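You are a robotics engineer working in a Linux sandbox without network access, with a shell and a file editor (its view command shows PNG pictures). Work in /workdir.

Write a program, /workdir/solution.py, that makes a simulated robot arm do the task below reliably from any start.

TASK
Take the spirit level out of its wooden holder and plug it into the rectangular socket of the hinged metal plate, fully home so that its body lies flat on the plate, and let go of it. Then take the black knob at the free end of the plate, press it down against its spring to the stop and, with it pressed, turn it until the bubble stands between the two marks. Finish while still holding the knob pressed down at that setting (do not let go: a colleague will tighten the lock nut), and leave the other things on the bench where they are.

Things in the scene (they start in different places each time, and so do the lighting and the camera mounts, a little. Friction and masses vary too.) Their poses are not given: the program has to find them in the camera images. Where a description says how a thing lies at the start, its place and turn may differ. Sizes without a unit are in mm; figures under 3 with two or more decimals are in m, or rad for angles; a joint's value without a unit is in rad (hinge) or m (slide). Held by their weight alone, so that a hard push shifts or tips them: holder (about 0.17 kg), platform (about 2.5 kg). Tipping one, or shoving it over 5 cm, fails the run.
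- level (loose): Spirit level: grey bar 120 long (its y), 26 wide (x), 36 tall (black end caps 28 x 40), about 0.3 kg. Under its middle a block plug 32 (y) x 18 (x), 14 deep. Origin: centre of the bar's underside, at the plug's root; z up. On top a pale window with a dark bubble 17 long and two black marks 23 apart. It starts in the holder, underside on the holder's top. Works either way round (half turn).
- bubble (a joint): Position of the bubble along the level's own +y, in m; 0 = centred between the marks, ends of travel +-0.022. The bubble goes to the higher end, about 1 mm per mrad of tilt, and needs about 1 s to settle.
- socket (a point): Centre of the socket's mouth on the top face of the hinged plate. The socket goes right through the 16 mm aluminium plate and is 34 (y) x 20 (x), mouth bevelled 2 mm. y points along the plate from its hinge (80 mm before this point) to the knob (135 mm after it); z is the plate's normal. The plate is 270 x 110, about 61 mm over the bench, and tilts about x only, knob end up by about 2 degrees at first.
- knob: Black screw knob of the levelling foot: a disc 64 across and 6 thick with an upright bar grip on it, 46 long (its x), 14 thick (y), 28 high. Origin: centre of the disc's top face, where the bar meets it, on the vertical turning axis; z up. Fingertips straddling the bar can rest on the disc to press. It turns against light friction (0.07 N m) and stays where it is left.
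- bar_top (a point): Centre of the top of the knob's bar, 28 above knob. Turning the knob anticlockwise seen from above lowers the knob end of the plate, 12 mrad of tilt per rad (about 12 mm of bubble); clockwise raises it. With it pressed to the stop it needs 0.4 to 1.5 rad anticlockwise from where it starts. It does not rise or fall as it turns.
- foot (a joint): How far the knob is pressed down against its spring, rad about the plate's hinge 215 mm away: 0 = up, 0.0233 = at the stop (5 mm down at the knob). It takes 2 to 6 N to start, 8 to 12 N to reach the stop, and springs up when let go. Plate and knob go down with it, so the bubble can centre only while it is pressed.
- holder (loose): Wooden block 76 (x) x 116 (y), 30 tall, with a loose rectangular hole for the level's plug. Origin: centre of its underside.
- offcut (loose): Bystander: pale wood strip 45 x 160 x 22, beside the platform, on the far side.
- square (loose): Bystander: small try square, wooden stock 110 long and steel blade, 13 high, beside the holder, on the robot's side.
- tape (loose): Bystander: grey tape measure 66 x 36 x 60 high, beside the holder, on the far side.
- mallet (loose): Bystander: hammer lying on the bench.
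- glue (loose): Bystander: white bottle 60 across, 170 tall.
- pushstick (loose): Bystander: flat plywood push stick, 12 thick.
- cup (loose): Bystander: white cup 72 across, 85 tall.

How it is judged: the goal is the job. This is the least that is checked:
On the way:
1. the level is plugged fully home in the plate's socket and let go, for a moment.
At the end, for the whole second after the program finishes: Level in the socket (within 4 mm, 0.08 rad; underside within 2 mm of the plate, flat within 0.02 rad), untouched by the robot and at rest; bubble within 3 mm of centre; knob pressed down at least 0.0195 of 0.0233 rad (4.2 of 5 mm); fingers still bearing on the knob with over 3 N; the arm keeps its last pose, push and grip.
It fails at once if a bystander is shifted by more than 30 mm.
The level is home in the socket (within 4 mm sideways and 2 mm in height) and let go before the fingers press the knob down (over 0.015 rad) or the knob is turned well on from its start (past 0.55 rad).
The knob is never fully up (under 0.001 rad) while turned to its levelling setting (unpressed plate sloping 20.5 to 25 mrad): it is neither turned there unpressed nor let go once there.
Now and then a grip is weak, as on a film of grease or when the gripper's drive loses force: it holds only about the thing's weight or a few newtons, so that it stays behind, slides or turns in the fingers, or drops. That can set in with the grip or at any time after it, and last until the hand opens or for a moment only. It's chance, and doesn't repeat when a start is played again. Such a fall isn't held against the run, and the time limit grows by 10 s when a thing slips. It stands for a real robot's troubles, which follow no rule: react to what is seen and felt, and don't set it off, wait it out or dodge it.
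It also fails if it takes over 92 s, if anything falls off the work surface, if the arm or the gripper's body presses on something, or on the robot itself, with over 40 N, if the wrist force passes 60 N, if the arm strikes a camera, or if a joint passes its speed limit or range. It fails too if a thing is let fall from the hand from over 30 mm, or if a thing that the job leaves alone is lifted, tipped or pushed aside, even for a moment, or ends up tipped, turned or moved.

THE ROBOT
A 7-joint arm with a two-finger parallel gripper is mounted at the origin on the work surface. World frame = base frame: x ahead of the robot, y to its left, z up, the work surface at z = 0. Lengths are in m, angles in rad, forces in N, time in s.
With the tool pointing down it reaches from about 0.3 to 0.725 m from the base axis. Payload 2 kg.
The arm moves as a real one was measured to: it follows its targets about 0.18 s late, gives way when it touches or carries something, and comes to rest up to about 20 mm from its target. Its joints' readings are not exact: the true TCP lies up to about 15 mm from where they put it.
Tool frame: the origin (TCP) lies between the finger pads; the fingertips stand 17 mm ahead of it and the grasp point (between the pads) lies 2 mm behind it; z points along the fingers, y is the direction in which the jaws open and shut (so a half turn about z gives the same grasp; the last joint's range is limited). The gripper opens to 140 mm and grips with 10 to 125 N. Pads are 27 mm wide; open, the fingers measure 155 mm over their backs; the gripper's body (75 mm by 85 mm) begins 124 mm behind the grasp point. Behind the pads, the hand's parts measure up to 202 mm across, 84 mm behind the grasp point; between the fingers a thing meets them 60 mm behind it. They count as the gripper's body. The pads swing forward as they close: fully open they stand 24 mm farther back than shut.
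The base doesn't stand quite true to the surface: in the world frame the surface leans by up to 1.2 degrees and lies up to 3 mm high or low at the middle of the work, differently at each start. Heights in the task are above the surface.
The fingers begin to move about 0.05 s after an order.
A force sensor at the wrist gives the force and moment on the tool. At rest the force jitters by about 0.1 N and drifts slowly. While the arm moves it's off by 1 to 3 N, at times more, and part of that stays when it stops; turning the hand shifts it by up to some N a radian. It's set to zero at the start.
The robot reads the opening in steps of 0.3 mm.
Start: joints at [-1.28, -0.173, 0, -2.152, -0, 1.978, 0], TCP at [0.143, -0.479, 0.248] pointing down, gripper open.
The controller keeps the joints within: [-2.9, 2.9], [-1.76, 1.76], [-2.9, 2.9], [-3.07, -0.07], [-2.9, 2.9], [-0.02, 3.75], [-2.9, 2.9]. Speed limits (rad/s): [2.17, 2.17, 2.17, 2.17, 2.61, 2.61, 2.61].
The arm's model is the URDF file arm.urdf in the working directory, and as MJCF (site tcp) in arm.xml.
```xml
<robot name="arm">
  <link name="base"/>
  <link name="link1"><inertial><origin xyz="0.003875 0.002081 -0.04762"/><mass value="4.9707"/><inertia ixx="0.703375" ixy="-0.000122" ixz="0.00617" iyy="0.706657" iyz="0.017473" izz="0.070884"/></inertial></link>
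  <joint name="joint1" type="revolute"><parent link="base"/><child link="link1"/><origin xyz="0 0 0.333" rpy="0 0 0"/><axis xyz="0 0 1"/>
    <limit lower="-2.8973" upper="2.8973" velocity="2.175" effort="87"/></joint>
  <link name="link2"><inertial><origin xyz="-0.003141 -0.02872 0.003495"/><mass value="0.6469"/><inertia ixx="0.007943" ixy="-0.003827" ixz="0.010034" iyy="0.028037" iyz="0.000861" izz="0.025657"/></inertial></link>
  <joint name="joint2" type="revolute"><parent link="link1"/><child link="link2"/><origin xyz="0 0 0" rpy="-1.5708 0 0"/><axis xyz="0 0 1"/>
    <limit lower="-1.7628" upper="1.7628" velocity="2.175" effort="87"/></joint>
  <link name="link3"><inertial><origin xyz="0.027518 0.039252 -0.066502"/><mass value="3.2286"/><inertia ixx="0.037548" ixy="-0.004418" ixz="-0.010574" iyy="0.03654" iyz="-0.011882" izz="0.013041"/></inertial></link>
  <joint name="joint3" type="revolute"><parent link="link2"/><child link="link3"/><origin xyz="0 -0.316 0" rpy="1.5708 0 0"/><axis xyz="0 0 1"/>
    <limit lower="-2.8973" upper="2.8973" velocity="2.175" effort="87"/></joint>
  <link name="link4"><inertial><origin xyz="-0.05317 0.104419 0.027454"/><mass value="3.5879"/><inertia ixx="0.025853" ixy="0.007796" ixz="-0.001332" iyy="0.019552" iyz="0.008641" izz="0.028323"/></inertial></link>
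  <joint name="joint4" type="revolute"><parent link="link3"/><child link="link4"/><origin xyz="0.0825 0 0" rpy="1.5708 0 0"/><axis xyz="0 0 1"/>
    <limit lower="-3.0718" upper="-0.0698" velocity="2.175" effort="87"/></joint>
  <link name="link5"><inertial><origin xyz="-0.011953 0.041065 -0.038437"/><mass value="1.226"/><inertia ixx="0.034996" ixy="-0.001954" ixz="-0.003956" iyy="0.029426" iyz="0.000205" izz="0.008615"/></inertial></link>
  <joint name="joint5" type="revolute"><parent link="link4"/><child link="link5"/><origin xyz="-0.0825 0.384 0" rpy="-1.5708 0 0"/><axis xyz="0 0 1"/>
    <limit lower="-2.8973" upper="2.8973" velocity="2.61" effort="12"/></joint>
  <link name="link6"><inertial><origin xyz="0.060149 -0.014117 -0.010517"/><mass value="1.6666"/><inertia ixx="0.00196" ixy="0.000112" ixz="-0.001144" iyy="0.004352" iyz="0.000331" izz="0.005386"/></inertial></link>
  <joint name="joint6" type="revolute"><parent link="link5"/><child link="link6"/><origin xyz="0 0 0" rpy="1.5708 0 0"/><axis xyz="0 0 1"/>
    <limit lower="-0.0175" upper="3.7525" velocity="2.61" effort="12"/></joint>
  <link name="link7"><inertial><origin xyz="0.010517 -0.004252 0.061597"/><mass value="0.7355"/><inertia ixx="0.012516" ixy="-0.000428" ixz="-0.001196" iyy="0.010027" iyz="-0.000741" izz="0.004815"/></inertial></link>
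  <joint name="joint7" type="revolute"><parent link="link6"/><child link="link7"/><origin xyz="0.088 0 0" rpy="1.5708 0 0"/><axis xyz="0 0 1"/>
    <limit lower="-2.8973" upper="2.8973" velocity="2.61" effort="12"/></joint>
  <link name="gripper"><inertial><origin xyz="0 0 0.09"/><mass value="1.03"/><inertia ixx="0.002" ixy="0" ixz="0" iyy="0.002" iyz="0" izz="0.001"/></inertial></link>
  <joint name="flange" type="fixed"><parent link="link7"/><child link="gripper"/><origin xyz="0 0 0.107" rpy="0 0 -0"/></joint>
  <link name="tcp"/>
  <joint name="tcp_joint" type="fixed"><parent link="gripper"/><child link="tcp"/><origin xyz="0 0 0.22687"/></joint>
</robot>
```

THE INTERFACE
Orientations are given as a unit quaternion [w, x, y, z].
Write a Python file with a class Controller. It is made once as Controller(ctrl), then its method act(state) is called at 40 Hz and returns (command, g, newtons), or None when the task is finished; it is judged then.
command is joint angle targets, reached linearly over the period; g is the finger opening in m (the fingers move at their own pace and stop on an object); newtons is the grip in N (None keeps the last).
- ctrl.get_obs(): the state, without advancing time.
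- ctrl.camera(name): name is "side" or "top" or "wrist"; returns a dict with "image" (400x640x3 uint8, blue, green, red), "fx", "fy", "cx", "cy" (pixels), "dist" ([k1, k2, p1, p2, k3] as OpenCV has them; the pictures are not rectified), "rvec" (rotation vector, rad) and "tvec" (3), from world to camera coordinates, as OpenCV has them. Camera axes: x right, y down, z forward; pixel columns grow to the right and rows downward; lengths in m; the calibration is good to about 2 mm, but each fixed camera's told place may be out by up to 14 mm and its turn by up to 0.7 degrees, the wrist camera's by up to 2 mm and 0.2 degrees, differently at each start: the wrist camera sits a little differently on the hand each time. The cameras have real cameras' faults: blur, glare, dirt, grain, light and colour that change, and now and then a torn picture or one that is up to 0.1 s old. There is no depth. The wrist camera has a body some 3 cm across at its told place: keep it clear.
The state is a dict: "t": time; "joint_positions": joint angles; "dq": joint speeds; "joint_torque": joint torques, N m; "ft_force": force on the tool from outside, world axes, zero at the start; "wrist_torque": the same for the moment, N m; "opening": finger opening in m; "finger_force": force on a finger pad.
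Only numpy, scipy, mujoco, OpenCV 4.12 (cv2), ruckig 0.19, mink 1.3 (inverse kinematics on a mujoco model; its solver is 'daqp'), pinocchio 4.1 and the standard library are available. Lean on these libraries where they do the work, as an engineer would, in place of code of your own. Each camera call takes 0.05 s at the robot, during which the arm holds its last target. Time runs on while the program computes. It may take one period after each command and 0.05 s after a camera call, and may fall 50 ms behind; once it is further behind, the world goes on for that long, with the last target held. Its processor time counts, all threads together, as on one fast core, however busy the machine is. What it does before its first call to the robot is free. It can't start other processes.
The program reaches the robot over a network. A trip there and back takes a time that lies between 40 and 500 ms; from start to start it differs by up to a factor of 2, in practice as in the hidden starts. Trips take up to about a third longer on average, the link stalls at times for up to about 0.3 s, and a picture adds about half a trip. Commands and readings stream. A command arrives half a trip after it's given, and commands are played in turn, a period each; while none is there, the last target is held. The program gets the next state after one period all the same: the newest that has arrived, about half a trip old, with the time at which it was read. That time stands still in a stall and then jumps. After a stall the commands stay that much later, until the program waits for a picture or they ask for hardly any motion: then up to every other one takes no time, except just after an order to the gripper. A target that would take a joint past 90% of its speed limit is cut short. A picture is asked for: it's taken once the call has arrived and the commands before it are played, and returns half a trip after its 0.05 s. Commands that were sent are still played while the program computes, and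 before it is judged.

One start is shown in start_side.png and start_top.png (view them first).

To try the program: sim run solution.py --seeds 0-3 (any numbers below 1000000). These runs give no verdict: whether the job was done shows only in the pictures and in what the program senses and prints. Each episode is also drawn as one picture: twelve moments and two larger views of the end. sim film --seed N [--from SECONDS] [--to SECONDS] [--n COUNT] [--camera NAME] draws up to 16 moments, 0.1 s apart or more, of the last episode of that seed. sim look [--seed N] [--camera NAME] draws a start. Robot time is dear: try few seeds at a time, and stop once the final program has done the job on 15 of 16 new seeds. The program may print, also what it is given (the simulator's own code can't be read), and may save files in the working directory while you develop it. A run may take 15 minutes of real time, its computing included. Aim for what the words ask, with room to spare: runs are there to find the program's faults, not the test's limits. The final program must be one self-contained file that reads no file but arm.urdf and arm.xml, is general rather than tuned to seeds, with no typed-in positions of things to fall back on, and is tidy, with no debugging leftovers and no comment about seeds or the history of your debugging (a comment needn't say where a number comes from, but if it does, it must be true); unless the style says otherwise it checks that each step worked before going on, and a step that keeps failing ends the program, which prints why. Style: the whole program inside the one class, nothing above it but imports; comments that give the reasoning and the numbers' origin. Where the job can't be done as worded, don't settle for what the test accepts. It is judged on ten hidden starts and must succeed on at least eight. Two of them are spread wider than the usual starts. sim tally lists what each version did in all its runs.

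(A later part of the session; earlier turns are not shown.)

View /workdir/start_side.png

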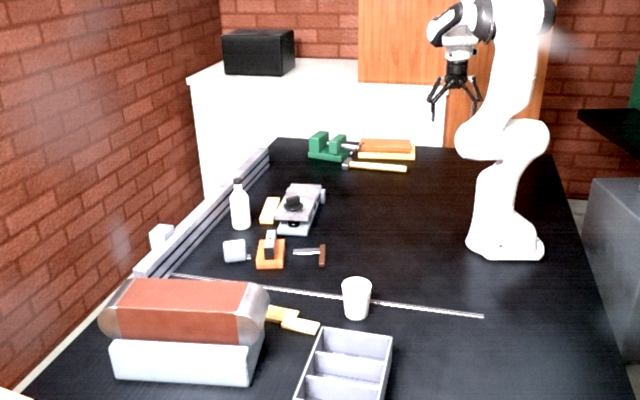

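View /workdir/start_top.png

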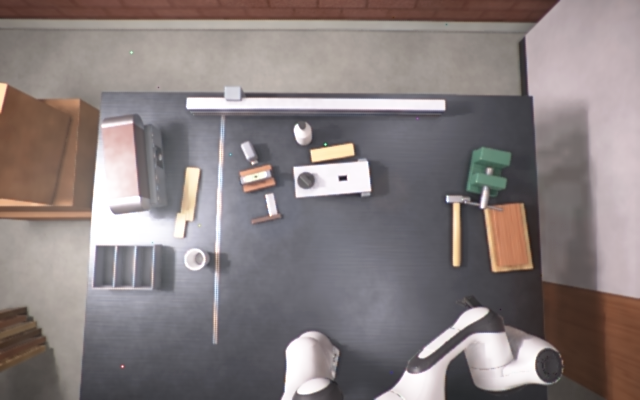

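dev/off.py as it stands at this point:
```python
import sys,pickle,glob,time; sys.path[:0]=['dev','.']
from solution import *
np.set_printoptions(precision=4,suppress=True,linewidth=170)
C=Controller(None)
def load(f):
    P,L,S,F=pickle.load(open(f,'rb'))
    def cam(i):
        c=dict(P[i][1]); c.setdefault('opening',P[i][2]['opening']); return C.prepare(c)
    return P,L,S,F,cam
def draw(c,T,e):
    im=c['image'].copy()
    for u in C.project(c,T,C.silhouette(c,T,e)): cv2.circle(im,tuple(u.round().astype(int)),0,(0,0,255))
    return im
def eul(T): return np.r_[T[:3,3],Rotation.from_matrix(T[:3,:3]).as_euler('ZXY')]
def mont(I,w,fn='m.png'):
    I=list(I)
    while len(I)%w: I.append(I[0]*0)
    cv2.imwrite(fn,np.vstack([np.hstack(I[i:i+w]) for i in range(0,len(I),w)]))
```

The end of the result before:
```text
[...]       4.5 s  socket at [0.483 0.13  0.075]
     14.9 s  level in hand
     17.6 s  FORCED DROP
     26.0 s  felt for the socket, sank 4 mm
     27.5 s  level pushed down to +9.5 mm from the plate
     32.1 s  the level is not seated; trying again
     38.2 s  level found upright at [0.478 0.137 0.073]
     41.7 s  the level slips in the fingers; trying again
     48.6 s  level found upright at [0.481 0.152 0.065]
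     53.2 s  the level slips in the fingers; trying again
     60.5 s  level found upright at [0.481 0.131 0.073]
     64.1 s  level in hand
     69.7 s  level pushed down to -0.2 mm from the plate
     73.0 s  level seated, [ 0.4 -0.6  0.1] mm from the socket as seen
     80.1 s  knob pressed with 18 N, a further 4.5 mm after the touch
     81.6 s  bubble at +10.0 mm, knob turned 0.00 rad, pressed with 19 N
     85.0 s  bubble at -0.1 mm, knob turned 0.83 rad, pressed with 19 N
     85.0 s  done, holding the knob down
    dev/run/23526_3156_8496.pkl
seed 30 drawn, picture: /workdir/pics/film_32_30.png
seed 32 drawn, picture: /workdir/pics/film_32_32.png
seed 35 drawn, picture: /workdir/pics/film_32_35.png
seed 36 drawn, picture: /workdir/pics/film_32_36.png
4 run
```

```bash
cd /workdir; cat > dev/view2.py <<'E'
from off import *
P,L,S,F,cam=load(glob.glob('dev/run/*'+sys.argv[1]+'*')[0]); t0=float(sys.argv[2]); I=[]
for i,p in enumerate(P):
    if p[2]['t']>t0 and len(I)<12:
        c=cam(i); f=[x for x in F if x[0]==i]; im=c['image'].copy()
        if f:
            best=max(f,key=lambda x:C.score(c,x[2][None],x[4])[0]); im=draw(c,best[2],best[4]); print(i,len(f),eul(best[2]),C.score(c,best[2][None],best[4]), [round(float(C.score(c,best[2][None],q)[0]),2) for q in C.side_parts] if len(best[4])==len(C.side_edges) else C.see_bubble(c,best[2]))
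        cv2.putText(im,f"{i} {p[2]['t']:.1f}",(5,15),0,.5,(0,255,0)); I.append(im)
mont(I,3,sys.argv[3])
E
python3 dev/view2.py 3148 17 m1.png; python3 dev/view2.py 3152 19 m2.png; python3 dev/view2.py 3156 18 m3.png; sim film --seed 32 --from 22 --to 62 --n 16 --camera wrist
```

View /workdir/m1.png

View /workdir/m2.png

View /workdir/m3.png

```text
6 30 [ 0.7433 -0.2136  0.036  -0.1476  0.0032 -0.0008] [0.6913] [0.84, 0.29, 0.73, 0.97, 0.49, 0.75]
7 1 [ 0.7365 -0.2125  0.063  -0.2079  0.0023 -0.0027] [0.4937] [0.7, 0.56, -0.16, 0.9, 0.28, 0.5]
8 30 [ 0.7379 -0.2102  0.0448 -0.1753  0.0133 -0.0072] [0.6772] [0.81, 0.44, 0.46, 0.96, 0.5, 0.81]
9 1 [ 0.7396 -0.2122  0.0478 -0.17    0.0015 -0.0052] [0.4618] [0.88, 0.21, -0.5, 0.88, 0.39, 0.66]
10 30 [ 0.7232 -0.1918  0.0693  1.5021 -0.0025 -0.009 ] [0.6836] [0.88, 0.36, 1.0, 0.97, 0.57, 0.18]
11 30 [ 0.7035 -0.218   0.0249  0.1701  0.0056 -0.0061] [0.5944] [0.63, 0.26, 0.7, 0.72, 0.88, 0.44]
6 30 [ 0.6034 -0.3116  0.0891  0.2662 -0.0235 -0.0072] [0.9458] [0.96, 0.87, 0.99, 0.97, 0.88, 0.99]
7 1 [ 0.6043 -0.3122  0.0939  0.2777 -0.0785  0.0005] [0.9342] [0.98, 0.84, 0.99, 0.94, 0.87, 0.95]
8 30 [ 0.616  -0.402   0.0656  1.8422 -0.0299 -0.0048] [0.6708] [0.83, 0.9, 0.94, 0.91, 0.12, 0.08]
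9 30 [ 0.6057 -0.3302  0.0742 -1.3308  0.0334 -0.0032] [0.7751] [0.71, 0.65, 1.0, 0.99, 0.74, 0.59]
10 30 [ 0.623  -0.4042  0.0879  1.7884 -0.0042 -0.0042] [0.6773] [0.95, 0.61, 0.94, 0.92, 0.13, 0.22]
11 30 [ 0.6123 -0.3706  0.0759  1.7646 -0.0155 -0.0038] [0.6704] [0.69, 0.52, 1.0, 0.98, 0.13, 0.65]
12 30 [ 0.6054 -0.3333  0.0743 -1.3542  0.0039  0.0014] [0.7634] [0.78, 0.55, 0.74, 1.0, 0.62, 0.89]
13 1 [ 0.6073 -0.3304  0.0743 -1.3505  0.0201 -0.0003] [0.8324] [0.85, 0.47, 0.99, 0.95, 0.82, 0.95]
14 30 [ 0.6496 -0.3075  0.0845  0.153  -0.002  -0.0035] [0.7335] [1.0, 1.0, 1.0, 0.02, 0.2, 0.91]
15 30 [ 0.6019 -0.3694  0.0813  1.8706 -0.0039 -0.0121] [0.667] [0.62, 0.73, 0.99, 1.0, 0.08, 0.52]
16 30 [ 0.6508 -0.2916  0.0867  0.1527 -0.     -0.0023] [0.8517] [1.0, 1.0, 1.0, 0.39, 0.16, 0.92]
17 30 [ 0.6099 -0.3716  0.0416 -1.3189  0.0318 -0.003 ] [0.6768] [0.58, 0.63, 0.8, 0.91, 0.25, 0.93]
6 11 [ 0.4823  0.1265  0.1125 -0.0407 -0.0283  0.0003] [0.8649] [0.0, 0.23, 0.02, -0.01, 0.02, 0.07]
7 11 [ 0.4788  0.1254  0.0975 -0.0359 -0.041  -0.0005] [0.8651] [0.01, 0.21, -0.04, 0.01, 0.03, 0.07]
8 2 [ 0.4824  0.1349  0.0752 -0.0398  0.0384 -0.003 ] [0.9553] (np.float64(0.015999999999999757), np.float64(0.6830534583303869))
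9 2 [ 0.4823  0.135   0.0758 -0.0398  0.0373 -0.0031] [0.9513] (np.float64(0.01559999999999976), np.float64(0.7013598049016829))
10 2 [ 0.4823  0.135   0.0759 -0.0396  0.0365 -0.0033] [0.9531] (np.float64(0.015199999999999762), np.float64(0.7143529329760279))
11 30 [ 0.4817  0.1364  0.0697 -0.0114 -0.0021  0.0173] [0.8288] [0.03, 0.14, 0.0, 0.54, 0.32, 0.96]
12 1 [ 0.478   0.1365  0.0734 -0.0285 -0.0096  0.0195] [0.5167] [0.0, 0.08, -0.03, 0.27, 0.09, 0.78]
13 10 [ 0.4792  0.1291  0.1145 -0.0321 -0.1563 -0.0095] [0.7978] [0.0, 0.13, 0.02, 0.01, 0.25, 0.06]
14 30 [ 0.4817  0.1389  0.0581 -0.005  -0.0072 -0.0018] [0.7044] [0.03, 0.11, -0.05, 0.29, 0.36, 0.92]
15 1 [ 0.4812  0.1516  0.0654 -0.0345  0.2993 -0.0228] [0.6144] [0.02, 0.23, -0.26, -0.01, 0.38, 0.92]
16 10 [ 0.4821  0.1624  0.0812 -0.0399 -0.0253 -0.0117] [0.6789] [0.0, 0.09, 0.07, 0.01, 0.32, 0.0]
17 30 [ 0.4831  0.1297  0.0741  3.0984 -0.0157  0.0164] [0.8723] [0.04, 0.13, 0.36, -0.04, 0.35, 0.88]
picture: /workdir/pics/part_0_32.png
```

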